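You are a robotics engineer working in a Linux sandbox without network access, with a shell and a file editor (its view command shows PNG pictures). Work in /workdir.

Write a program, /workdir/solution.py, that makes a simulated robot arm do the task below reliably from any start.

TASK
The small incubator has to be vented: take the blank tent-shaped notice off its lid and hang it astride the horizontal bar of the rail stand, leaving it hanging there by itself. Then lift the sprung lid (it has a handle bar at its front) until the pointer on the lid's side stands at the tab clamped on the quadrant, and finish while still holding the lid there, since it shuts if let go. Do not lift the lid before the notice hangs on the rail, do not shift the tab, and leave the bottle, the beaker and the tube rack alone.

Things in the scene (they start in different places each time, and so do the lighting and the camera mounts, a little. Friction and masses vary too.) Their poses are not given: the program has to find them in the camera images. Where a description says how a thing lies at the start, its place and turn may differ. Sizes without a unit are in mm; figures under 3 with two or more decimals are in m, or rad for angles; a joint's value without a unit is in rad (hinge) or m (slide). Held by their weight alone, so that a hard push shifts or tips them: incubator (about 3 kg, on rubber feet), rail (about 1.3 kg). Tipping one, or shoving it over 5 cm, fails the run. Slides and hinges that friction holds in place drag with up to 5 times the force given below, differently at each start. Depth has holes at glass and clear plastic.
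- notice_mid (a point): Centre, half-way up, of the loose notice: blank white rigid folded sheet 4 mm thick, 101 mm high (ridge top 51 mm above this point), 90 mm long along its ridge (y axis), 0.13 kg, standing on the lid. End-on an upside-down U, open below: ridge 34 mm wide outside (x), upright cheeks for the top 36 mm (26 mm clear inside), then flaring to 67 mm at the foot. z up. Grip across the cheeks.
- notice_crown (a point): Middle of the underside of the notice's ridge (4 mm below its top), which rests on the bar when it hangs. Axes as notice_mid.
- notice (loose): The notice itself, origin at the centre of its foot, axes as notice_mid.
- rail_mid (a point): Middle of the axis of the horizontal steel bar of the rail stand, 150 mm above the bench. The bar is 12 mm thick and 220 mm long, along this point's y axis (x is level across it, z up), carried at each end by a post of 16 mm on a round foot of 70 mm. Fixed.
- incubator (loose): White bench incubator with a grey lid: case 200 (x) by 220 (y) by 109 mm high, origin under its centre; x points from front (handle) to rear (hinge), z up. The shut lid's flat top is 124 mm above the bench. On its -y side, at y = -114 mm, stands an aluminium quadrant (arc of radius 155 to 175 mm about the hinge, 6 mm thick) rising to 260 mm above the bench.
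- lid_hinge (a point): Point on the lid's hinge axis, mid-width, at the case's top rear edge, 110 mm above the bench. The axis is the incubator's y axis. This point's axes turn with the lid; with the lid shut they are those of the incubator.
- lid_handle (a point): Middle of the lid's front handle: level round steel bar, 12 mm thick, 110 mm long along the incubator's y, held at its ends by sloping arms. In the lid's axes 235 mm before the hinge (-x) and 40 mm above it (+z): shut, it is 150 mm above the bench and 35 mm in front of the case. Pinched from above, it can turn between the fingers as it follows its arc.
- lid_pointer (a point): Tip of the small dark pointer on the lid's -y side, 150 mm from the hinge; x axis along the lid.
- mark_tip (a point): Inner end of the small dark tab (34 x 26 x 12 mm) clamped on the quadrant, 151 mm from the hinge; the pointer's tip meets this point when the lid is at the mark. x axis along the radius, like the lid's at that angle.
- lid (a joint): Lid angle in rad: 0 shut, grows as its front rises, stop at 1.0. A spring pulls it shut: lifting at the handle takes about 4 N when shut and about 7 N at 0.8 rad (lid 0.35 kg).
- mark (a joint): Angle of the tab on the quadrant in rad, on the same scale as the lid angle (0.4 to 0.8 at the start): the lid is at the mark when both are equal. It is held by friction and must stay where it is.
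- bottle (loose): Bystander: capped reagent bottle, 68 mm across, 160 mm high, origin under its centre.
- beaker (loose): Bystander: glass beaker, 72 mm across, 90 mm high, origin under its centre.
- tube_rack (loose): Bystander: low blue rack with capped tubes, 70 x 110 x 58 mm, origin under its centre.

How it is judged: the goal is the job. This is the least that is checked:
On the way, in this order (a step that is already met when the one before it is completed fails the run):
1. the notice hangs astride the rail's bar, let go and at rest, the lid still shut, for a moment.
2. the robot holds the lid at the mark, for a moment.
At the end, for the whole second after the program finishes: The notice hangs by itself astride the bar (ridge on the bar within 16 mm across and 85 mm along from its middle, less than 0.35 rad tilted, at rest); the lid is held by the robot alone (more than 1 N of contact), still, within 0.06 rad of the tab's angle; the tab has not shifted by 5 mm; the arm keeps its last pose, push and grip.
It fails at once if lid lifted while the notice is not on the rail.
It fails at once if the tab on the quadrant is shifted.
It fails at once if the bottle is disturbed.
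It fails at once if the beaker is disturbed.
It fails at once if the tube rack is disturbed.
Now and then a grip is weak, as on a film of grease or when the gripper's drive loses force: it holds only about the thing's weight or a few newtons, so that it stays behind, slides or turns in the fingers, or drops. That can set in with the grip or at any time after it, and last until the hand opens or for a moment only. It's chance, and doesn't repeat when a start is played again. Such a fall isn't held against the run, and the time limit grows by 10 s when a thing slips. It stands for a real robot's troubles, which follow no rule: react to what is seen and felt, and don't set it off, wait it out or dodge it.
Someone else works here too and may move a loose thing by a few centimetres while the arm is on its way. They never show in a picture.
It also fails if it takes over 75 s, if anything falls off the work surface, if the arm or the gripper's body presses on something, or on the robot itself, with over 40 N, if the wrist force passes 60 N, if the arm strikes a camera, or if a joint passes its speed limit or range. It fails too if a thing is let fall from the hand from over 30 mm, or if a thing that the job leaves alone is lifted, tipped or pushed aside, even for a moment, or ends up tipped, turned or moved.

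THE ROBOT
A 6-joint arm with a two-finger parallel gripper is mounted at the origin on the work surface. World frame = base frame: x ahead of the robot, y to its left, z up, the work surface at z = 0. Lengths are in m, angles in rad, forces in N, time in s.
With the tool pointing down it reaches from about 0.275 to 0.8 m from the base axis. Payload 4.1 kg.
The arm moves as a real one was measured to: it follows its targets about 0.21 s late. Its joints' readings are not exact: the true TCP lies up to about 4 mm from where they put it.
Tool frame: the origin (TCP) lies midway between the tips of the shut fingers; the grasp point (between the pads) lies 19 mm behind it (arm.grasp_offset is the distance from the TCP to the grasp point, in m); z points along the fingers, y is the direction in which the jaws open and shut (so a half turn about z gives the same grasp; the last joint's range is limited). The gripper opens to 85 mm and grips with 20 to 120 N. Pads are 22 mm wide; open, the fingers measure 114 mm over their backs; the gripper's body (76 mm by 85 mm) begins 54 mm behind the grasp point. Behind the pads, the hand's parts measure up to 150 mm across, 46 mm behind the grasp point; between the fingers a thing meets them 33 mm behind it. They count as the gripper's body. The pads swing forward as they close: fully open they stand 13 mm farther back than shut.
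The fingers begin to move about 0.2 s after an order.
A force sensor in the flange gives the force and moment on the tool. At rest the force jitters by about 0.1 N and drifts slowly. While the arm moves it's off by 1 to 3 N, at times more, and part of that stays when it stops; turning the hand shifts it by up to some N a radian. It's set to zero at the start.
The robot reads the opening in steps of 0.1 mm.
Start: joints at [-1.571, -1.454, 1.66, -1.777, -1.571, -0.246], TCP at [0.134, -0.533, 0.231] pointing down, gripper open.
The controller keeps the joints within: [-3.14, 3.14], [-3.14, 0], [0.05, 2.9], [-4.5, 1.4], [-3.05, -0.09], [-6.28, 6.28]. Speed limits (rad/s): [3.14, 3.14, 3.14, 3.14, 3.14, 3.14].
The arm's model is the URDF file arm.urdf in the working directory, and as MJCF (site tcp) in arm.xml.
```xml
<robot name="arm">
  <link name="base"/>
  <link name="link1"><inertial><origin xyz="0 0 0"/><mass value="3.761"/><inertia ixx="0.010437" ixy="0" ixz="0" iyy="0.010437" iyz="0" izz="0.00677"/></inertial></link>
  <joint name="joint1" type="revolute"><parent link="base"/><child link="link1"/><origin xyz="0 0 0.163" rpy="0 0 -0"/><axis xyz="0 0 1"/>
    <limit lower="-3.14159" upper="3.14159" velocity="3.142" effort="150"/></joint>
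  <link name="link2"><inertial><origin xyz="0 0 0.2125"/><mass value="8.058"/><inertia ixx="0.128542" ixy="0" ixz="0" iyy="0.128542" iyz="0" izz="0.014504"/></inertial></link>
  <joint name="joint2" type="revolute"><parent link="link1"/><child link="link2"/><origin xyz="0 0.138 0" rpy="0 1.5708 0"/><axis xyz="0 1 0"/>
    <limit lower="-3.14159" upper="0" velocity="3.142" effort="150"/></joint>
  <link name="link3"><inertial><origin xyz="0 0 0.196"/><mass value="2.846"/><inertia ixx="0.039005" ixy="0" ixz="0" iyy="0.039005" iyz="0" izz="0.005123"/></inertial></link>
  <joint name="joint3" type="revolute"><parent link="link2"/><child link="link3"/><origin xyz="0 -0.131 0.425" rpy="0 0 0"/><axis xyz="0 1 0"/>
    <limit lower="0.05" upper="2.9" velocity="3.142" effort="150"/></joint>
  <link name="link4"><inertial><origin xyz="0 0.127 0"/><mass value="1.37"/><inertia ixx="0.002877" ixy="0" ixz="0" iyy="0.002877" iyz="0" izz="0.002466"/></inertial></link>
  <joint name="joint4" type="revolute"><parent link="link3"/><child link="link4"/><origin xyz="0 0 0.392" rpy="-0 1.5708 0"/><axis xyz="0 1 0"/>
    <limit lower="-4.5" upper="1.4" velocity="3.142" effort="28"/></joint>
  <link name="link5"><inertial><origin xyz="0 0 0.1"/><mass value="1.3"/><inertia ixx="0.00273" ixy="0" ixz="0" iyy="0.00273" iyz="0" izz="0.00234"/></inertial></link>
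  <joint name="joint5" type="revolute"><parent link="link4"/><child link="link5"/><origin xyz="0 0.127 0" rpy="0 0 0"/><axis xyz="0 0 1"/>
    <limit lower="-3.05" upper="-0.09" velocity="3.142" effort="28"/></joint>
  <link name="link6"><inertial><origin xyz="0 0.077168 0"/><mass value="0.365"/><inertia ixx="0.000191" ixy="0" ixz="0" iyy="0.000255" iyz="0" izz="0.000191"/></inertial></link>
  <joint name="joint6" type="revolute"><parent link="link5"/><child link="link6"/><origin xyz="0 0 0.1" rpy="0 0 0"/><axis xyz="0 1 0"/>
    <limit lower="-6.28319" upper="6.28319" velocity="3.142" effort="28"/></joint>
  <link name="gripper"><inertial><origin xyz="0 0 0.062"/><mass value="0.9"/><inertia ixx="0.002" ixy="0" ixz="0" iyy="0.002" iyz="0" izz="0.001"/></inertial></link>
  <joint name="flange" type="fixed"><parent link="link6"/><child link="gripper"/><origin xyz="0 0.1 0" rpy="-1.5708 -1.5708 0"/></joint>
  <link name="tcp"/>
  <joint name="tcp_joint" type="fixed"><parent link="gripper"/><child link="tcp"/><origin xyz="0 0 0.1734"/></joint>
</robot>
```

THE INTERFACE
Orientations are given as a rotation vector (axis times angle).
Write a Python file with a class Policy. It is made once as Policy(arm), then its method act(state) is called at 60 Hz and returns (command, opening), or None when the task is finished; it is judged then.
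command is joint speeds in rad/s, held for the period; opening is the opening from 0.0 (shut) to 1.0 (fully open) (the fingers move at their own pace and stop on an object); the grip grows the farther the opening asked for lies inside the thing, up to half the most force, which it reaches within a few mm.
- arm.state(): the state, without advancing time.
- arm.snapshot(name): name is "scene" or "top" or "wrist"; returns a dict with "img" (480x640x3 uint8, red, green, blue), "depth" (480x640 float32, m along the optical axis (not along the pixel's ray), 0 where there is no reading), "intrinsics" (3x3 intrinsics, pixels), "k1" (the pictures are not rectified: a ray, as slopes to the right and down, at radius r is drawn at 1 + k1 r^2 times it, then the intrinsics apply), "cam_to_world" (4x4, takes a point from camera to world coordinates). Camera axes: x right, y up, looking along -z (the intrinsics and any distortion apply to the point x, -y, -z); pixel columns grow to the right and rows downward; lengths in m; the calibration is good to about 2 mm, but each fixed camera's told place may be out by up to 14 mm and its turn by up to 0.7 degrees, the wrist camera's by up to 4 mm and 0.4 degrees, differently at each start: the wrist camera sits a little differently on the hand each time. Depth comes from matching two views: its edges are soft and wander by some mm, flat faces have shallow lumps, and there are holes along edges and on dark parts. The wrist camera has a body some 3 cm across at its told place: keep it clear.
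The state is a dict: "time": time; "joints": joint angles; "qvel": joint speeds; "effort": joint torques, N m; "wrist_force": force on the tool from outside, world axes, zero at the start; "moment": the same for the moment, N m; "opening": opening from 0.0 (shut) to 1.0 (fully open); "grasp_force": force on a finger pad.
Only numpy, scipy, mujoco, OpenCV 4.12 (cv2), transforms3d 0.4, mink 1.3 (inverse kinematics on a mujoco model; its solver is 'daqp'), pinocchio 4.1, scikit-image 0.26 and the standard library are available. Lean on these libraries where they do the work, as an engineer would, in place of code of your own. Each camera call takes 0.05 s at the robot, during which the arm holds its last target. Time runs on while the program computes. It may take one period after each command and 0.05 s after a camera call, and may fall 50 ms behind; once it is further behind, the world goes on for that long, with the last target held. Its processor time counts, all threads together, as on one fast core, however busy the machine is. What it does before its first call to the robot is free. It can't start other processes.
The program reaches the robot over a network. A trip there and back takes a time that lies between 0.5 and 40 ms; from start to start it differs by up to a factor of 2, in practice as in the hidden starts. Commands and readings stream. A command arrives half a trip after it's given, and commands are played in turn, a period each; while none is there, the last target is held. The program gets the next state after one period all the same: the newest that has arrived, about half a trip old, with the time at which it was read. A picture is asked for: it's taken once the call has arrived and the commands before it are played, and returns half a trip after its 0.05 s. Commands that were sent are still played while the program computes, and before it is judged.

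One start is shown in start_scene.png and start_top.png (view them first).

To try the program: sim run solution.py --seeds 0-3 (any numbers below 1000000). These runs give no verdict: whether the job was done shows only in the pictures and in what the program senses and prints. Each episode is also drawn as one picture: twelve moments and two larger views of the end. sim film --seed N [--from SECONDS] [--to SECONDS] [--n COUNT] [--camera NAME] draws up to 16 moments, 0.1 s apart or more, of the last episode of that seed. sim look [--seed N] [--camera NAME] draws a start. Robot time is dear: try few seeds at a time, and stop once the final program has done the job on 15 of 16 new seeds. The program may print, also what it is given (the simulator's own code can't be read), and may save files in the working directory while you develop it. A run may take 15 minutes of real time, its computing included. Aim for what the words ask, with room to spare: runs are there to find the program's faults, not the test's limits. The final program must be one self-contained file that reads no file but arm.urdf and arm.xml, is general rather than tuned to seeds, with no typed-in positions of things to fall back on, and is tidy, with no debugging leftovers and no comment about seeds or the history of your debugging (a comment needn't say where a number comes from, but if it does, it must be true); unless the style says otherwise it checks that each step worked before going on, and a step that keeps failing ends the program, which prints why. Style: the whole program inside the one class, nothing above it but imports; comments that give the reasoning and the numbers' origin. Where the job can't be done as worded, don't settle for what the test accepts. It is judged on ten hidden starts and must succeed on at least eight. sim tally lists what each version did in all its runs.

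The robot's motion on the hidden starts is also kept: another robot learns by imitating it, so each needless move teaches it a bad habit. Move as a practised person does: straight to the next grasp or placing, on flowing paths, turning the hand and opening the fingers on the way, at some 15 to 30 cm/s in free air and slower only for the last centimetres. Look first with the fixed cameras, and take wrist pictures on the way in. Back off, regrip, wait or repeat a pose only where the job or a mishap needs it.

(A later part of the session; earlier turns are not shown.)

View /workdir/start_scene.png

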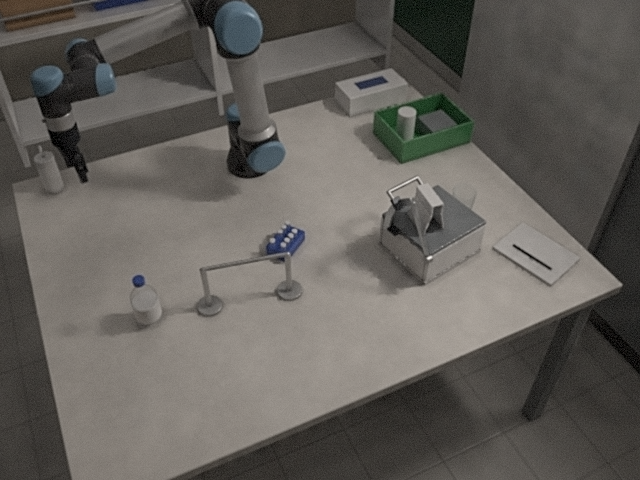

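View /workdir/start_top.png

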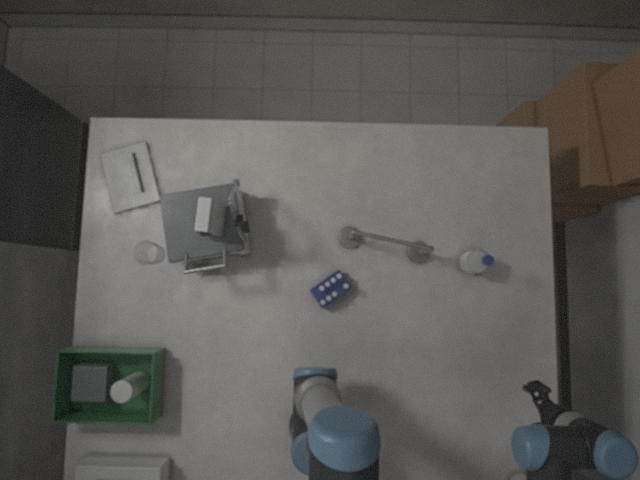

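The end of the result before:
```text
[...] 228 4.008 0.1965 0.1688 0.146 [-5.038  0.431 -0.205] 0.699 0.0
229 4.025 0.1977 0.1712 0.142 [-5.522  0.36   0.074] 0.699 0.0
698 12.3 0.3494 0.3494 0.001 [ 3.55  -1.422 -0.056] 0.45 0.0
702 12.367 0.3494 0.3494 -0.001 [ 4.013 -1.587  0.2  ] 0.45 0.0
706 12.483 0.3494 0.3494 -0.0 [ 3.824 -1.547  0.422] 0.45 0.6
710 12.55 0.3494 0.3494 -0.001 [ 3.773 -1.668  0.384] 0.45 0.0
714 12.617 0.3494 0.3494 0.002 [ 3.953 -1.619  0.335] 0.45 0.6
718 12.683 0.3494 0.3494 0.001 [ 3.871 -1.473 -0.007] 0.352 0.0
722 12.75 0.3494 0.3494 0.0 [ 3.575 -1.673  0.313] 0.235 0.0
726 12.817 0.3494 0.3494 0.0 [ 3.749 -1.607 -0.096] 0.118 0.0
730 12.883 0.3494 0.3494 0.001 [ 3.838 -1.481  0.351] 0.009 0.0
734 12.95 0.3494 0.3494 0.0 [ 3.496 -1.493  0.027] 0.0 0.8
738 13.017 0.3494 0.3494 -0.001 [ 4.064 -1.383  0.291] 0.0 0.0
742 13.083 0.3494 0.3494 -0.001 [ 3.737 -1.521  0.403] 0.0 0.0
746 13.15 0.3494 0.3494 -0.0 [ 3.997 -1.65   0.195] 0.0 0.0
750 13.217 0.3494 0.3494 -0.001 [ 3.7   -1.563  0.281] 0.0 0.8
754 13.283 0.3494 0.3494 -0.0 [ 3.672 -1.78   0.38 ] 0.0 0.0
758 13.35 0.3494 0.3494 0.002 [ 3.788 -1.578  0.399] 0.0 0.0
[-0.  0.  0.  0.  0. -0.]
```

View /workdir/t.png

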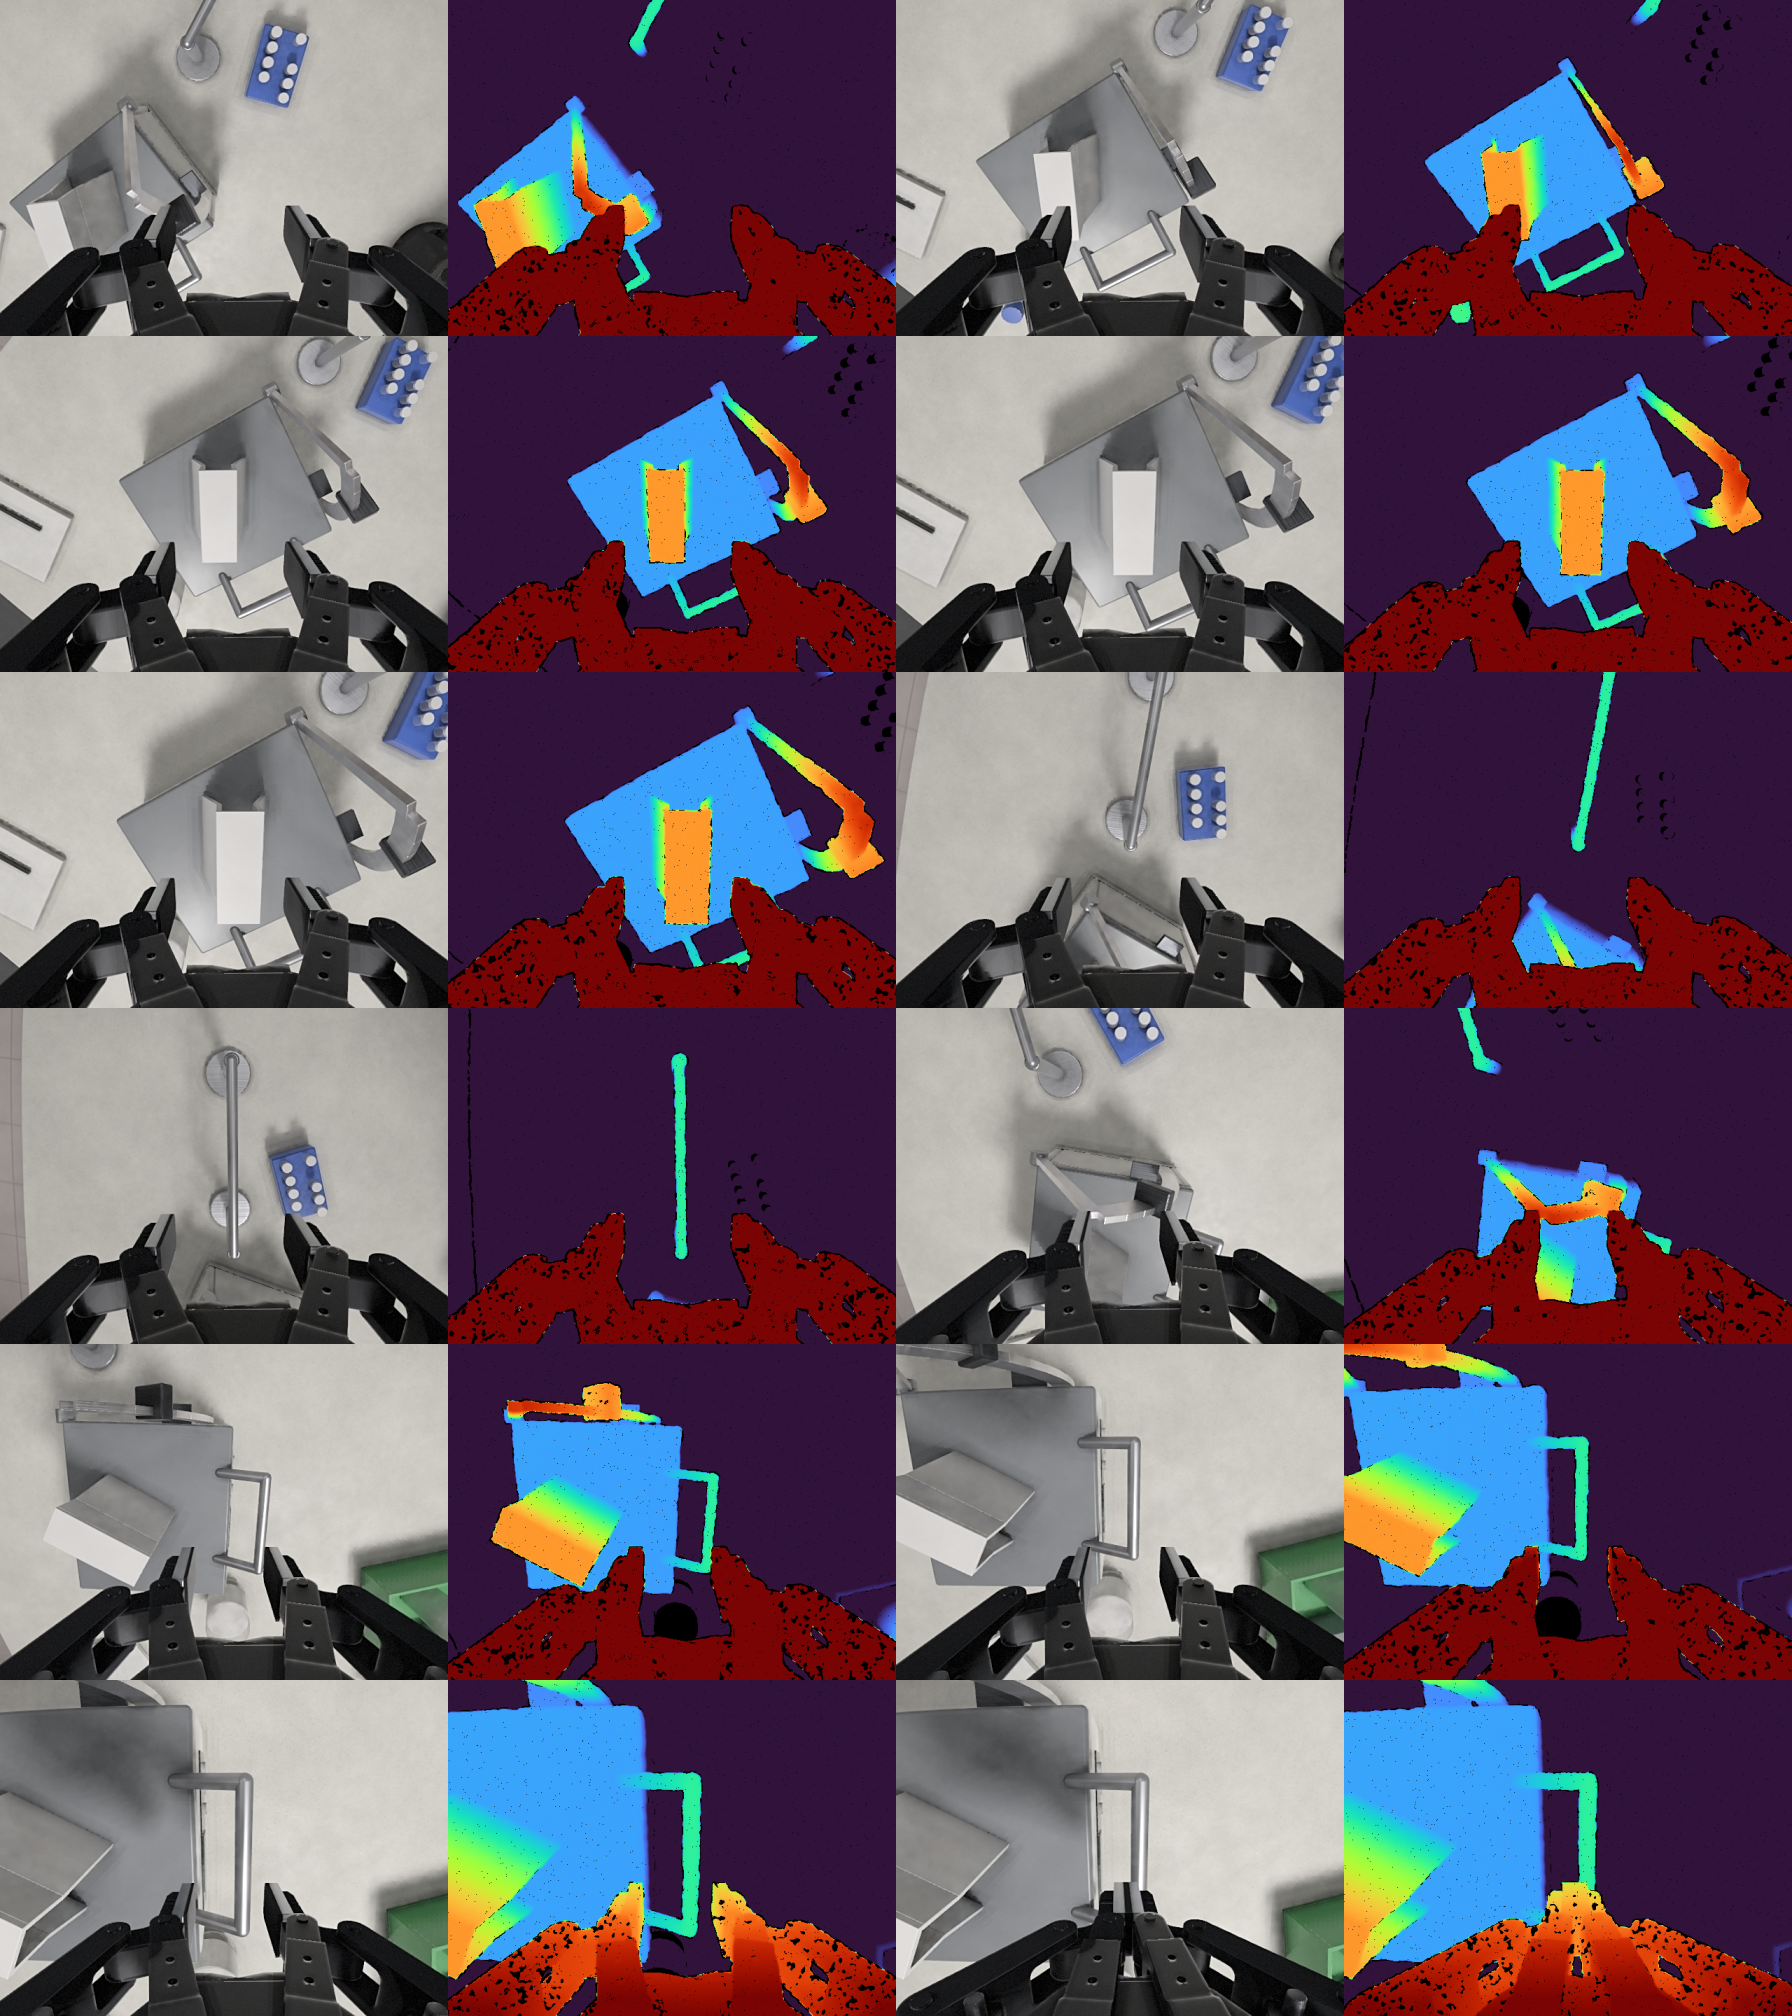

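```bash
cd /workdir; cat > solution.py <<'E'
import cv2
import mink
import mujoco
import numpy as np
from scipy.optimize import least_squares


class Policy:
    """Hangs the notice on the rail, then holds the incubator's lid at the tab.

    The hand always points down, so a pose is (x, y, z, yaw), yaw being the heading of the
    tool's x axis: the side of the wrist camera, square to the jaws. Things have poses of the
    same kind. The commanded pose is a sum of smooth strokes that overlap in time, which rounds
    the corners and lets a picture taken on the way add its correction without a stop.
    The job is a generator that act() advances by one control period. Units: m, rad, s, N.
    """

    class Mishap(Exception):
        """A step did not work and has to be tried again."""

    DT = 1 / 60
    LAG = 0.25              # the arm's stated 0.21 s, plus the network
    FINGER_DELAY = 0.2
    STROKE = 0.085          # full opening

    # Sizes from the task's description.
    RIDGE = (0.090, 0.034)
    NOTICE_HEIGHT = 0.101
    SHEET = 0.004
    BAR_RADIUS = 0.006      # both the rail's bar and the handle
    BAR_TOP = 0.156
    RAIL = (0.232, 0.012)   # the 220 mm bar with the tops of its posts, as the cameras see it
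    LID = (0.200, 0.220)
    LID_TOP = 0.124
    HINGE = (0.100, 0.110)  # x and z in the incubator's frame
    HANDLE = (0.235, 0.040)  # before and above the hinge, in the lid's axes
    QUADRANT_Y = -0.114
    TALLEST = 0.160         # bottle, rail and handle: all but the quadrant and the notice

    # Choices.
    SPEED = 0.28
    RAMP = 0.55             # time to reach that speed
    TURN = 0.18             # a radian of turn is given the time of this much travel
    NOTICE_DEPTH = 0.031    # fingertips below the ridge: just short of the 36 mm of upright cheek
    HANDLE_DEPTH = 0.018    # fingertips below the handle's axis: mid-pad, and 8 mm above the lid
    NOTICE_GAP = 0.060      # 13 mm to spare on each side, yet slim enough beside the quadrant
    HANDLE_GAP = 0.040      # the rear finger still comes down in front of the lid
    BUMP = 18.0             # well above the sensor's errors in motion, well below the 40 N limit
    TRIES = 4

    def __init__(self, arm):
        self.arm = arm
        model = mujoco.MjModel.from_xml_path("arm.xml")
        self.target = mink.Configuration(model)
        self.measured = mink.Configuration(model)
        self.task = mink.FrameTask("tcp", "site", position_cost=1.0, orientation_cost=1.0)
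        self.limits = [mink.ConfigurationLimit(model),
                       mink.VelocityLimit(model, {model.joint(i).name: 2.4 for i in range(6)})]
        self.rays = {}
        self.camera_shift = np.zeros(3)
        self.clock = 0.0
        self.strokes = []
        self.gap = self.STROKE
        self.holding = None
        self.mark = None
        self.job = self.run()

    def act(self, state):
        self.state = state
        try:
            next(self.job)
        except StopIteration:
            return None
        self.clock += self.DT
        x, y, z, yaw = self.pose_at(self.clock)
        down = mink.SO3.from_rpy_radians(np.pi, 0.0, yaw)
        self.task.set_target(mink.SE3.from_rotation_and_translation(down, np.array([x, y, z])))
        speeds = mink.solve_ik(self.target, [self.task], self.DT, "daqp", 1e-6, limits=self.limits)
        self.target.integrate_inplace(speeds, self.DT)
        return speeds, self.gap / self.STROKE

    # ------------------------------------------------------------------ the job

    def run(self):
        self.target.update(self.state["joints"])
        hand = self.hand_frame()
        self.origin = np.append(hand[:3, 3], np.arctan2(hand[1, 0], hand[0, 0]))
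        for step in (self.survey, self.hang_notice, self.raise_lid):
            for attempt in range(self.TRIES):
                try:
                    yield from step(again=attempt > 0)
                    break
                except self.Mishap as mishap:
                    print(f"{self.state['time']:.1f} s, {step.__name__}: {mishap}")
                    self.holding = None
                    self.brake()
                    yield
            else:
                print(f"Giving up: {step.__name__} failed {self.TRIES} times.")
                return
        print("The notice hangs on the rail and the lid is held at the tab.")

    def survey(self, again):
        """Places everything with the top camera, to the centimetre or two that it is good for."""
        view = self.look("top")
        self.incubator = self.find_incubator(view)
        self.rail = self.find_rail(view)
        self.notice = self.find_notice(view)
        for name in ("incubator", "rail", "notice"):
            if getattr(self, name) is None:
                raise self.Mishap(f"the {name} is not to be seen")
        self.mark = self.measure_tab(view, 8)
        self.calibrate_wrist()
        yield

    def hang_notice(self, again):
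        if again:
            yield from self.search_notice()
            if self.hangs():
                return
        yield from self.pick_notice()
        yield from self.place_notice()

    def search_notice(self):
        self.gap = self.NOTICE_GAP
        yield from self.pause(0.4)
        self.move([0, 0, max(0.30 - self.goal()[2], 0), 0])
        yield from self.settle()
        found = self.find_notice(self.look("wrist"))
        if found is None:
            found = self.find_notice(self.look("top"))
        if found is None:
            raise self.Mishap("no upright notice is to be seen")
        self.notice = found

    def pick_notice(self):
        def grasp():
            return self.facing(self.notice) - [0, 0, self.NOTICE_DEPTH, 0]

        def refresh():
            view = self.look("wrist")
            found = self.find_notice(view, self.notice)
            if found is not None:
                self.notice = found
            yield
            self.track_incubator(view)
            return found is not None

        self.gap = self.NOTICE_GAP
        floor = max(self.notice[2], self.TALLEST) + 0.02
        yield from self.approach("notice", grasp, refresh, floor, hover=0.30)
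        yield from self.grip("notice", self.RIDGE[1])

    def place_notice(self):
        self.ridge_depth = self.NOTICE_DEPTH

        def hung():
            # Letting go 1 mm above the bar spares the stiff arm from pressing on it.
            height = self.SHEET + 0.001 - self.ridge_depth
            return self.facing(self.rail) + [0, 0, height, 0]

        def refresh():
            view = self.look("wrist")
            self.ridge_depth = self.measure_hold(view)
            yield
            return self.track_rail(view)

        overhang = self.NOTICE_HEIGHT - self.NOTICE_DEPTH
        floor = self.TALLEST + overhang + 0.012
        yield from self.approach("rail", hung, refresh, floor, floor + 0.035, overhang)
        self.holding = None
        self.gap = self.NOTICE_GAP
        yield from self.until(lambda: self.opening() > self.RIDGE[1] + 0.003, 1.0)

    def raise_lid(self, again):
        def grasp():
            return self.handle_grasp(0.0)

        def refresh():
            view = self.look("wrist")
            return self.track_incubator(view)

        self.gap = self.NOTICE_GAP
        yield from self.approach("handle", grasp, refresh, self.TALLEST + 0.02, hover=0.27)
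        yield from self.grip("handle", 2 * self.BAR_RADIUS)
        yield from self.swing(0.0, self.mark)
        yield from self.settle()
        view = self.look("wrist")
        print("lid", self.measure_lid(view, self.mark), "tab", self.measure_tab(view, 60), self.mark)

    def swing(self, start, stop):
        radius = np.hypot(*self.HANDLE)
        base = self.handle_grasp(start)
        self.add_stroke(lambda s: self.handle_grasp(start + s * (stop - start)) - base,
                        self.timing(radius * abs(stop - start), 0.16))
        yield from self.wait_for(self.end_time())

    def handle_grasp(self, angle):
        """The hand's pose on the handle, camera towards the quadrant, at a given lid angle."""
        ahead, above = self.HANDLE
        x = self.HINGE[0] - ahead * np.cos(angle) + above * np.sin(angle)
        z = self.HINGE[1] + ahead * np.sin(angle) + above * np.cos(angle)
        point = self.to_world(self.incubator, np.array([x, 0.0, z - self.HANDLE_DEPTH]))
        return np.append(point, self.incubator[3] - np.pi / 2)

    @staticmethod
    def facing(pose):
        """Of the two equal grasps, the one with the camera to the robot's right.

        The hand starts that way and needs it so at the handle, so it never turns far.
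        """
        return np.append(pose[:3], pose[3] % np.pi - np.pi)

    def approach(self, name, goal, refresh, floor, hover, overhang=0.0):
        """Arcs over to goal() and comes down on it, correcting it by two wrist pictures.

        `floor` is the lowest height at which the hand may move sideways, `hover` the least height
        of the arc, `overhang` how far a load reaches below the fingertips.
        """
        arrival, descent = self.cross(goal(), floor, hover, overhang)
        yield from self.wait_for(min(descent, arrival - 0.25))
        for _ in range(self.TRIES):
            seen = yield from refresh()
            shift = (goal() - self.goal()) * [1, 1, 0, 1]
            descent = max(descent, self.move(shift) - 0.45) if self.size(shift) > 0.012 else descent
            if self.size(shift) <= 0.012:
                self.move(shift)
            yield from self.wait_for(descent)
            self.move(goal() - self.goal(), speed=0.2)
            yield from self.until(lambda: self.pose_at(self.clock)[2] < floor + 0.005, 2.0)
            seen = yield from refresh()
            shift = goal() - self.goal()
            if seen and self.size(shift * [1, 1, 0, 1]) < 0.008:
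                self.move(shift)
                yield from self.wait_for(self.end_time() + 0.05)
                return
            print(f"{self.state['time']:.1f} s: the {name} is not where it was seen")
            self.brake()
            descent = self.move([0, 0, floor + 0.03 - self.goal()[2], 0])
            yield from self.wait_for(descent)
        raise self.Mishap(f"the {name} cannot be made out")

    def grip(self, name, width):
        """Shuts the fingers and checks that they stopped on something of the right width."""
        self.gap = 0.0
        yield from self.pause(self.FINGER_DELAY)
        yield from self.until(lambda: self.state["grasp_force"] > 20, 0.9)
        if abs(self.opening() - width) > 0.005:
            raise self.Mishap(f"the fingers missed the {name}")
        self.holding = (name, width)

    # ------------------------------------------------------------------ waiting and watching

    def until(self, done, timeout):
        """Runs until done() or the timeout, watching the grip and the wrist force."""
        deadline = self.clock + timeout
        while not done() and self.clock < deadline:
            yield
            if self.holding and self.opening() < self.holding[1] - 0.006:
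                raise self.Mishap(f"the {self.holding[0]} slipped out of the fingers")

    def pause(self, duration):
        yield from self.until(lambda: False, duration)

    def wait_for(self, moment):
        yield from self.pause(moment - self.clock)

    def settle(self):
        yield from self.wait_for(self.end_time() + self.LAG)

    def opening(self):
        return self.state["opening"] * self.STROKE

    def hand_frame(self):
        self.measured.update(self.state["joints"])
        return self.measured.get_transform_frame_to_world("tcp", "site").as_matrix()

    # ------------------------------------------------------------------ motion

    def size(self, step):
        return max(np.linalg.norm(step[:3]), self.TURN * abs(step[3]))

    def timing(self, length, speed):
        """Times of speeding up, cruising and slowing down; a short stroke does not cruise."""
        ramp = np.clip(np.sqrt(length * self.RAMP / speed), 0.2, self.RAMP)
        return ramp, max(length / speed - ramp, 0.0), ramp

    @staticmethod
    def progress(t, timing):
        """Share of a stroke done after time t. The speed rises and falls as half a cosine."""
        up, cruise, down = timing
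        a, b = np.clip(t, 0, up), np.clip(t - up - cruise, 0, down)
        done = (a - up / np.pi * np.sin(np.pi * a / up)) / 2 + np.clip(t - up, 0, cruise)
        done = done + (b + down / np.pi * np.sin(np.pi * b / down)) / 2
        return done / (up / 2 + cruise + down / 2)

    def add_stroke(self, path, timing, delay=0.0):
        """Adds path(share done) to the commanded pose; returns the time at which it ends."""
        self.strokes.append((self.clock + delay, timing, path))
        return self.clock + delay + sum(timing)

    def move(self, step, speed=SPEED, delay=0.0):
        step = np.array(step, float)
        return self.add_stroke(lambda s: s * step, self.timing(self.size(step), speed), delay)

    def pose_at(self, t):
        while self.strokes and self.strokes[0][0] + sum(self.strokes[0][1]) < self.clock - self.DT:
            self.origin = self.origin + self.strokes.pop(0)[2](1.0)
        return self.origin + sum(path(self.progress(t - start, timing))
                                 for start, timing, path in self.strokes)

    def goal(self):
        return self.pose_at(self.end_time())

    def end_time(self):
        return max([self.clock] + [start + sum(timing) for start, timing, _ in self.strokes])

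    def brake(self, duration=0.2):
        """Replaces all strokes by one that brings the hand smoothly to rest."""
        now = self.pose_at(self.clock)
        step = (now - self.pose_at(self.clock - self.DT)) / self.DT * duration / 2
        self.origin, self.strokes = now, []
        self.add_stroke(lambda s: s * step, (1e-6, 0.0, duration))

    def cross(self, goal, floor, hover, overhang):
        """Starts the rise and the level stroke to above the goal, overlapped as far as is safe.

        Returns the time of arrival and the earliest time at which the descent may start.
        """
        start = self.goal()
        level = (goal - start) * [1, 1, 0, 1]
        timing = self.timing(self.size(level), self.SPEED)
        times = np.linspace(0, sum(timing), 60)
        share = self.progress(times, timing)
        # Within 3 mm of either end the hand is still in line with what it leaves or meets.
        between = np.minimum(share, 1 - share) * self.size(level) > 0.003
        needed = np.array([max(floor, self.quadrant_height(start + s * level, overhang))
                           for s in share]) * between
        top = max(hover, needed.max() + 0.012, start[2])

        def time_to_clear(height, speed):
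            """How long a stroke between `height` and the top takes to pass each needed height."""
            timing = self.timing(top - height, speed)
            t = np.linspace(0, sum(timing), 40)
            return np.interp(needed, height + (top - height) * self.progress(t, timing), t)

        delay = np.max(time_to_clear(start[2], self.SPEED) - times) if top > start[2] else 0.0
        delay = max(delay, 0.0)
        self.move([0, 0, top - start[2], 0])
        arrival = self.move(level, delay=delay)
        landing = np.max((time_to_clear(goal[2], 0.2) + times) * between) + self.clock + delay
        return arrival, landing - sum(self.timing(top - goal[2], 0.2))

    def quadrant_height(self, pose, overhang):
        """The fingertip height that clears the quadrant, its brace and the tab at this pose."""
        # The outline runs up the arc's outer edge (the tab's, at 185 mm) to the quadrant's top
        # and down the brace to the hinge.
        angle = np.concatenate([np.linspace(0, 1.03, 12), np.full(10, 1.03)])
        radius = np.concatenate([np.full(12, 0.185), np.linspace(0.175, 0.02, 10)])
        outline = np.column_stack([self.HINGE[0] - radius * np.cos(angle),
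                                   np.full(22, self.QUADRANT_Y),
                                   self.HINGE[1] + radius * np.sin(angle)])
        points = self.to_world(self.incubator, outline)
        x, y, _ = np.abs(self.to_local(pose, points).T)
        # The notice (90 by 67 mm) or the open fingers, with 25 mm for the tab and for errors.
        half = (0.070, 0.060) if overhang else (0.040, 0.070)
        below = points[(x < half[0]) & (y < half[1]), 2]
        return below.max() + overhang + 0.012 if len(below) else 0.0

    @staticmethod
    def turn(yaw):
        c, s = np.cos(yaw), np.sin(yaw)
        return np.array([[c, -s, 0], [s, c, 0], [0, 0, 1]])

    def to_world(self, pose, points):
        return points @ self.turn(pose[3]).T + pose[:3]

    def to_local(self, pose, points):
        return (points - pose[:3]) @ self.turn(pose[3])

    # ------------------------------------------------------------------ seeing

    def look(self, camera):
        """A picture as world points (rows x columns x 3), NaN where there is no depth."""
        shot = self.arm.snapshot(camera)
        self.state = self.arm.state()
        # Half the wrist camera's resolution is still about a millimetre at its range.
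        stride = 2 if camera == "wrist" else 1
        depth = shot["depth"][::stride, ::stride]
        if camera not in self.rays:
            pixels = np.dstack(np.indices(depth.shape, np.float32)[::-1]) * stride
            slopes = cv2.undistortPoints(pixels.reshape(-1, 1, 2), shot["intrinsics"],
                                         np.array([shot["k1"], 0, 0, 0])).reshape(pixels.shape)
            self.rays[camera] = np.dstack([slopes[..., 0], -slopes[..., 1], -np.ones_like(depth)])
        frame = np.array(shot["cam_to_world"])
        if camera == "wrist":
            if "mount" not in self.__dict__:
                self.mount = np.linalg.inv(self.hand_frame()) @ frame
            self.hand_in_view = frame @ np.linalg.inv(self.mount)
            frame[:3, 3] += self.hand_in_view[:3, :3] @ self.camera_shift
        depth = np.where(depth > 0, depth, np.nan).astype(np.float32)
        view = cv2.transform(self.rays[camera] * depth[..., None], frame[:3])
        return view if camera == "wrist" else self.level(view)

    def level(self, view):
        """Takes a fixed camera's error in height and tilt out, by the bench being at z = 0."""
        points = view[::6, ::6].reshape(-1, 3)
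        points = points[self.in_reach(points) & (np.abs(points[:, 2]) < 0.04)]
        for tolerance in (0.012, 0.006, 0.006):
            basis = np.column_stack([points[:, :2], np.ones(len(points))])
            plane = np.linalg.lstsq(basis, points[:, 2], rcond=None)[0]
            points = points[np.abs(basis @ plane - points[:, 2]) < tolerance]
        view[..., 2] -= view[..., 0] * plane[0] + view[..., 1] * plane[1] + plane[2]
        return view

    @staticmethod
    def in_reach(points):
        """The bench ahead of the robot, a little beyond the stated reach of 0.275 to 0.8 m."""
        distance = np.hypot(points[..., 0], points[..., 1])
        return (points[..., 0] > 0.15) & (distance > 0.25) & (distance < 0.88)

    def in_hand(self, view):
        """A wrist view in the tool frame."""
        return cv2.transform(view, np.linalg.inv(self.hand_in_view)[:3])

    def calibrate_wrist(self):
        """Finds the wrist camera's shift on the hand from where it sees the two open pads."""
        view = self.look("wrist")
        x, y, z = self.in_hand(view).reshape(-1, 3).T
        pads = (z > -0.04) & (z < -0.018) & (np.abs(x) < 0.02) & (np.abs(y) < 0.06)
        left, right = y[pads & (y > 0.03)], y[pads & (y < -0.03)]
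        if min(len(left), len(right)) > 30:
            self.camera_shift[1] -= (np.median(left) + np.median(right)) / 2

    def patches(self, view, height, tolerance, erode):
        """Connected regions at one height, as (points, points on their free edges).

        An edge is free unless the picture's border or something higher cuts the region off.
        Regions thinner than `erode` pixels are dropped: they are the soft rims of taller things.
        """
        z = view[..., 2]
        mask = (np.abs(z - height) < tolerance).astype(np.uint8)
        mask = cv2.morphologyEx(mask, cv2.MORPH_CLOSE, np.ones((3, 3)))
        mask = cv2.morphologyEx(mask, cv2.MORPH_OPEN, np.ones((erode, erode)))
        hidden = (z > height + tolerance + 0.004).astype(np.uint8)
        hidden[[0, -1]] = hidden[:, [0, -1]] = 1
        hidden = cv2.dilate(hidden, np.ones((7, 7))) > 0
        rim = (mask > cv2.erode(mask, cv2.getStructuringElement(cv2.MORPH_CROSS, (3, 3)))) & ~hidden
        count, labels, stats, _ = cv2.connectedComponentsWithStats(mask)
        for label in np.argsort(-stats[:, cv2.CC_STAT_AREA]):
            left, top, width, rows, area = stats[label]
            if label == 0 or area < 60:
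                continue
            box = np.s_[top:top + rows, left:left + width]
            inside = (labels[box] == label) & np.isfinite(z[box])
            points = view[box][inside]
            if len(points) > 40 and self.in_reach(points.mean(axis=0)):
                yield points.astype(float), view[box][inside & rim[box]].astype(float)

    @staticmethod
    def bounding_box(points):
        """Pose (x along the long side), length and width of the least rectangle round points."""
        centre, (a, b), degrees = cv2.minAreaRect(points[:, :2].astype(np.float32) * 1000)
        yaw = np.radians(degrees) + (np.pi / 2 if a < b else 0.0)
        pose = np.array([centre[0] / 1000, centre[1] / 1000, np.median(points[:, 2]), yaw])
        return pose, max(a, b) / 1000, min(a, b) / 1000

    def fit_outline(self, rim, size, guess, scales):
        """Fits a level rectangle to edge points; returns its pose and the share that lies on it.

        The robust loss is tightened through `scales`. A faint pull towards the guess settles
        whatever the visible edges leave open.
        """
        rim = rim[::len(rim) // 200 + 1]

        def posed(p):
            return guess + [p[0], p[1], 0, p[2] * 10]

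        def residuals(p):
            beyond = np.abs(self.to_local(posed(p), rim)[:, :2]) - np.array(size) / 2
            return np.append(beyond.max(axis=1), 0.02 * p) * 1000

        p = np.zeros(3)
        for scale in scales:
            p = least_squares(residuals, p, loss="cauchy", f_scale=scale * 1000, x_scale=0.01,
                              ftol=1e-3, max_nfev=12).x
        return posed(p), np.mean(np.abs(residuals(p)[:-3]) < 4)

    def find_incubator(self, view):
        """The lid is the one large face at its height; the handle tells which side is the front."""
        bars = view[np.abs(view[..., 2] - self.BAR_TOP + 0.005) < 0.012]
        for points, rim in self.patches(view, self.LID_TOP, 0.012, 3):
            box, length, width = self.bounding_box(points)
            if not (0.17 < width and length < 0.28):
                continue
            box[2] = 0.0

            def on_handle(pose):
                x, y, _ = self.to_local(pose, bars).T
                return np.sum((np.abs(x - self.HINGE[0] + self.HANDLE[0]) < 0.018) & (np.abs(y) < 0.06))

            pose = max((box + [0, 0, 0, k * np.pi / 2] for k in range(4)), key=on_handle)
            if on_handle(pose) > 20:
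                pose[3] = (pose[3] + np.pi) % (2 * np.pi) - np.pi
                return self.fit_outline(rim, self.LID, pose, (0.008, 0.003))[0]
        return None

    def track_incubator(self, view):
        """Updates the incubator's pose and the tab's angle from a wrist view of the shut lid."""
        for points, rim in self.patches(view, self.LID_TOP + self.incubator[2], 0.007, 5):
            if len(points) < 2000 or len(rim) < 60:
                break
            pose, share = self.fit_outline(rim, self.LID, self.incubator, (0.02, 0.005, 0.0015))
            if share < 0.6:
                break
            pose[2] = np.median(points[:, 2]) - self.LID_TOP
            self.incubator = pose
            self.mark = self.measure_tab(view, 60) or self.mark
            return True
        return False

    def about_hinge(self, view):
        """Points as (ahead of the hinge, along it, above it)."""
        points = view.reshape(-1, 3)
        x, y, z = self.to_local(self.incubator, points[points[:, 2] > self.HINGE[1]]).T
        return self.HINGE[0] - x, y, z - self.HINGE[1]

    def measure_tab(self, view, least):
        """The tab's angle from its upper face, which stands out on both sides of the quadrant."""
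        ahead, y, above = self.about_hinge(view)
        radius, off = np.hypot(ahead, above), np.abs(y - self.QUADRANT_Y)
        near = (np.abs(radius - 0.168) < 0.014) & (off > 0.006) & (off < 0.012)
        # That face lies half the tab's 12 mm above the radius which it marks.
        angles = np.arctan2(above[near], ahead[near]) - 0.006 / radius[near]
        angles = np.sort(angles[(angles > 0.3) & (angles < 0.9)])
        if len(angles) < least:
            return None
        crowd = np.searchsorted(angles, angles + 0.015) - np.searchsorted(angles, angles - 0.015)
        face = angles[np.abs(angles - angles[crowd.argmax()]) < 0.02]
        return float(np.median(face)) if len(face) >= least else None

    def measure_lid(self, view, guess):
        """The lid's angle from its flat top, 14 mm above the hinge in the lid's axes."""
        ahead, y, above = self.about_hinge(view)
        radius = np.hypot(ahead, above)
        on = (radius > 0.12) & (radius < 0.185) & (np.abs(y) < 0.095)
        angles = np.arctan2(above[on], ahead[on]) - (self.LID_TOP - self.HINGE[1]) / radius[on]
        return float(np.median(angles)) if len(angles) > 200 else None

    def find_rail(self, view):
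        for points, rim in self.patches(view, self.BAR_TOP - 0.006, 0.016, 1):
            box, length, width = self.bounding_box(points)
            if 0.20 < length < 0.27 and width < 0.03:
                return np.append(box[:2], [self.BAR_TOP, box[3]])
        return None

    def track_rail(self, view):
        """Updates the rail's pose from a wrist view, which may show only one end of the bar."""
        for points, rim in self.patches(view, self.BAR_TOP - 0.004, 0.010, 3):
            box, length, width = self.bounding_box(points)
            along, across, _ = self.to_local(self.rail, box[:3])
            swing = (box[3] - self.rail[3] + np.pi / 2) % np.pi - np.pi / 2
            if length < 0.05 or width > 0.025 or abs(across) > 0.07 or abs(along) > 0.15 or abs(swing) > 0.5:
                continue
            pose, share = self.fit_outline(rim, self.RAIL, self.rail, (0.03, 0.006, 0.002))
            if share > 0.7:
                crest = np.abs(self.to_local(pose, points)[:, 1]) < 0.002
                pose[2] = np.median(points[crest, 2])
                self.rail = pose
                return True
        return False

    def find_notice(self, view, last=None):
        """The pose of the ridge's top: on the lid, astride the rail or standing on the bench."""
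        heights = (self.LID_TOP + self.NOTICE_HEIGHT, self.BAR_TOP + self.SHEET, self.NOTICE_HEIGHT)
        for height in heights if last is None else last[2:3]:
            for points, rim in self.patches(view, height, 0.008, 5):
                box, length, width = self.bounding_box(points)
                if not (0.055 < length < 0.105 and 0.022 < width < 0.046) or len(rim) < 20:
                    continue
                pose, share = self.fit_outline(rim, self.RIDGE, box, (0.006, 0.002))
                if share > 0.8:
                    return pose
        return None

    def measure_hold(self, view):
        """How far the fingertips reach below the ridge of the notice in the hand."""
        x, y, z = self.in_hand(view).reshape(-1, 3).T
        ridge = (np.abs(y) < 0.009) & (x > -0.01) & (x < 0.03) & (z > -0.045) & (z < 0.01)
        if ridge.sum() < 100:
            raise self.Mishap("the notice is not in the hand")
        slope, level = np.polyfit(x[ridge], z[ridge], 1)
        return -level

    def hangs(self):
        along, across, height = self.to_local(self.rail, self.notice[:3])
        return abs(along) < 0.07 and abs(across) < 0.015 and abs(height - self.SHEET) < 0.008
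E
cat > devtail.py <<'E'

import pickle, os, time
_Base = Policy
class _Arm:
    def __init__(s, arm, pol): s.a=arm; s.p=pol; s.grasp_offset=arm.grasp_offset
    def state(s): return s.a.state()
    def snapshot(s, n):
        r=s.a.snapshot(n); s.p.pics.append((n,s.p.state['time'],r,{k:np.copy(getattr(s.p,k,None)) for k in ('incubator','rail','notice','mark','camera_shift')})); return r
def _tr(name):
    f=getattr(_Base,name)
    def g(s,*a,**k):
        t=time.process_time(); r=f(s,*a,**k); t=time.process_time()-t
        extra={'track_incubator':'incubator','track_rail':'rail','calibrate_wrist':'camera_shift'}.get(name)
        s.notes.append('   [%.2f] %s -> %s %s (%.0f ms)'%(s.state['time'],name,np.round(r,4) if isinstance(r,(float,np.ndarray,tuple)) else r,np.round(getattr(s,extra),4) if extra else '',t*1000))
        return r
    return g
class Policy(_Base):
    def __init__(s, arm):
        s.pics=[]; s.log=[]; s.notes=[]; np.set_printoptions(suppress=True)
        _Base.__init__(s,_Arm(arm,s))
    def act(s, st):
        try: r=_Base.act(s,st)
        except Exception:
            import traceback; print(traceback.format_exc()); r=None
        if r is not None: s.log.append((st,s.pose_at(s.clock),s.gap))
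        else:
            n=len(os.listdir('runs')); print('log',n)
            open('notes/%d.txt'%n,'w').write('\n'.join(s.notes)+'\n')
            pickle.dump((s.log,s.pics),open('runs/%d.pkl'%n,'wb'))
        return r
for _n in [k for k in vars(_Base) if k.startswith(('find_','track_','measure_','calibrate_'))]: setattr(Policy,_n,_tr(_n))
E
mkdir -p runs notes; cat > off.py <<'E'
import pickle,numpy as np,time
from solution import Policy
np.set_printoptions(precision=4,suppress=True,linewidth=200)
class A:
    def snapshot(s,n): return s.d[n]
    def state(s): return s.st
for i in range(12):
    d=pickle.load(open(f'data/c{i}.pkl','rb'));a=A();a.d={k:d[k][0] for k in('top','wrist','scene')};a.st=d['state']
    p=Policy(a);t=time.time();p.act(a.st);print(i,p.incubator,p.rail,p.notice,p.mark,p.camera_shift,round(time.time()-t,3))
log,pics=pickle.load(open('ex.pkl','rb'))
a.d={'top':pics[0][3],'wrist':pics[1][3]};a.st=pics[0][2];p=Policy(a);p.act(a.st)
for n,k,st,s,st2 in pics[2:]:
    if n!='wrist':continue
    a.d={n:s};a.st=st2;t=time.time();v=p.look(n)
    print(k,p.track_incubator(v),p.incubator,p.measure_tab(v,60),p.track_rail(v),p.rail,p.find_notice(v,p.notice),round(time.time()-t,3))
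E
python off.py
```

```text
0.0 s, survey: the notice is not to be seen
0 [ 0.542   0.2527  0.     -0.2289] [ 0.6088 -0.0947  0.156   1.7357] None None [0. 0. 0.] 0.074
0.0 s, survey: the notice is not to be seen
1 [ 0.4741 -0.1763  0.      0.2176] [0.5418 0.358  0.156  1.5013] None None [0. 0. 0.] 0.089
0.0 s, survey: the notice is not to be seen
2 [ 0.533   0.2941  0.     -0.2064] [ 0.5803 -0.1979  0.156   1.2227] None None [0. 0. 0.] 0.062
0.0 s, survey: the notice is not to be seen
3 [ 0.5965 -0.1336  0.      0.0878] [0.6152 0.2324 0.156  1.2943] None None [0. 0. 0.] 0.082
0.0 s, survey: the notice is not to be seen
4 [ 0.5984  0.1529  0.     -0.2435] [ 0.6464 -0.1696  0.156   1.2753] None None [0. 0. 0.] 0.08
0.0 s, survey: the notice is not to be seen
5 [ 0.5338 -0.3015  0.     -0.1156] [0.6807 0.236  0.156  1.1984] None None [0. 0. 0.] 0.08
0.0 s, survey: the notice is not to be seen
6 [ 0.5873  0.2201  0.     -0.0559] [ 0.579  -0.1491  0.156   1.4479] None None [0. 0. 0.] 0.072
0.0 s, survey: the notice is not to be seen
7 [ 0.5807 -0.1911  0.     -0.0891] [0.637  0.2783 0.156  1.8431] None None [0. 0. 0.] 0.076
0.0 s, survey: the notice is not to be seen
8 [0.5278 0.163  0.     0.1406] [ 0.6238 -0.3284  0.156   1.481 ] None None [0. 0. 0.] 0.071
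0.0 s, survey: the notice is not to be seen
9 [ 0.5548 -0.2813  0.      0.2078] [0.5847 0.2623 0.156  1.8925] None None [0. 0. 0.] 0.07
0.0 s, survey: the notice is not to be seen
10 [ 0.5849  0.2833  0.     -0.1981] [ 0.5366 -0.2792  0.156   1.8378] None None [0. 0. 0.] 0.063
0.0 s, survey: the notice is not to be seen
11 [ 0.5396  0.2225  0.     -0.206 ] [ 0.5419 -0.0743  0.156   1.2842] None None [0. 0. 0.] 0.071
0.0 s, survey: the notice is not to be seen
180 True [ 0.5212  0.2547 -0.0015 -0.2345] 0.6961171323977184 True [ 0.6009 -0.0918  0.153   1.789 ] None 0.026
210 False [ 0.5212  0.2547 -0.0015 -0.2345] 0.6954825511899612 False [ 0.6009 -0.0918  0.153   1.789 ] [0.5466 0.2537 0.2238 2.4181] 0.015
234 False [ 0.5212  0.2547 -0.0015 -0.2345] 0.697339527711095 False [ 0.6009 -0.0918  0.153   1.789 ] [0.5474 0.2533 0.2238 2.4191] 0.018
270 False [ 0.5212  0.2547 -0.0015 -0.2345] 0.6950454404553662 False [ 0.6009 -0.0918  0.153   1.789 ] [0.5486 0.2534 0.2239 2.4278] 0.014
318 False [ 0.5212  0.2547 -0.0015 -0.2345] 0.6957732976061186 False [ 0.6009 -0.0918  0.153   1.789 ] [0.5468 0.2526 0.224  2.4485] 0.015
438 False [ 0.5212  0.2547 -0.0015 -0.2345] None True [ 0.5972 -0.0925  0.1538  1.7511] None 0.008
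498 False [ 0.5212  0.2547 -0.0015 -0.2345] None True [ 0.6004 -0.0915  0.1538  1.7564] None 0.008
576 False [ 0.5212  0.2547 -0.0015 -0.2345] 0.7014978363661089 True [ 0.6006 -0.0905  0.1539  1.7708] None 0.009
606 True [ 0.5315  0.2601 -0.0016 -0.2469] 0.6795514992237135 False [ 0.6006 -0.0905  0.1539  1.7708] [0.5504 0.2543 0.224  2.4191] 0.014
642 True [ 0.5307  0.2596 -0.0014 -0.2365] None False [ 0.6006 -0.0905  0.1539  1.7708] [0.5503 0.2544 0.2241 2.4183] 0.015
702 True [ 0.5305  0.2598 -0.0011 -0.2426] None False [ 0.6006 -0.0905  0.1539  1.7708] None 0.014
762 True [ 0.5304  0.26   -0.0011 -0.2418] None False [ 0.6006 -0.0905  0.1539  1.7708] None 0.014
```

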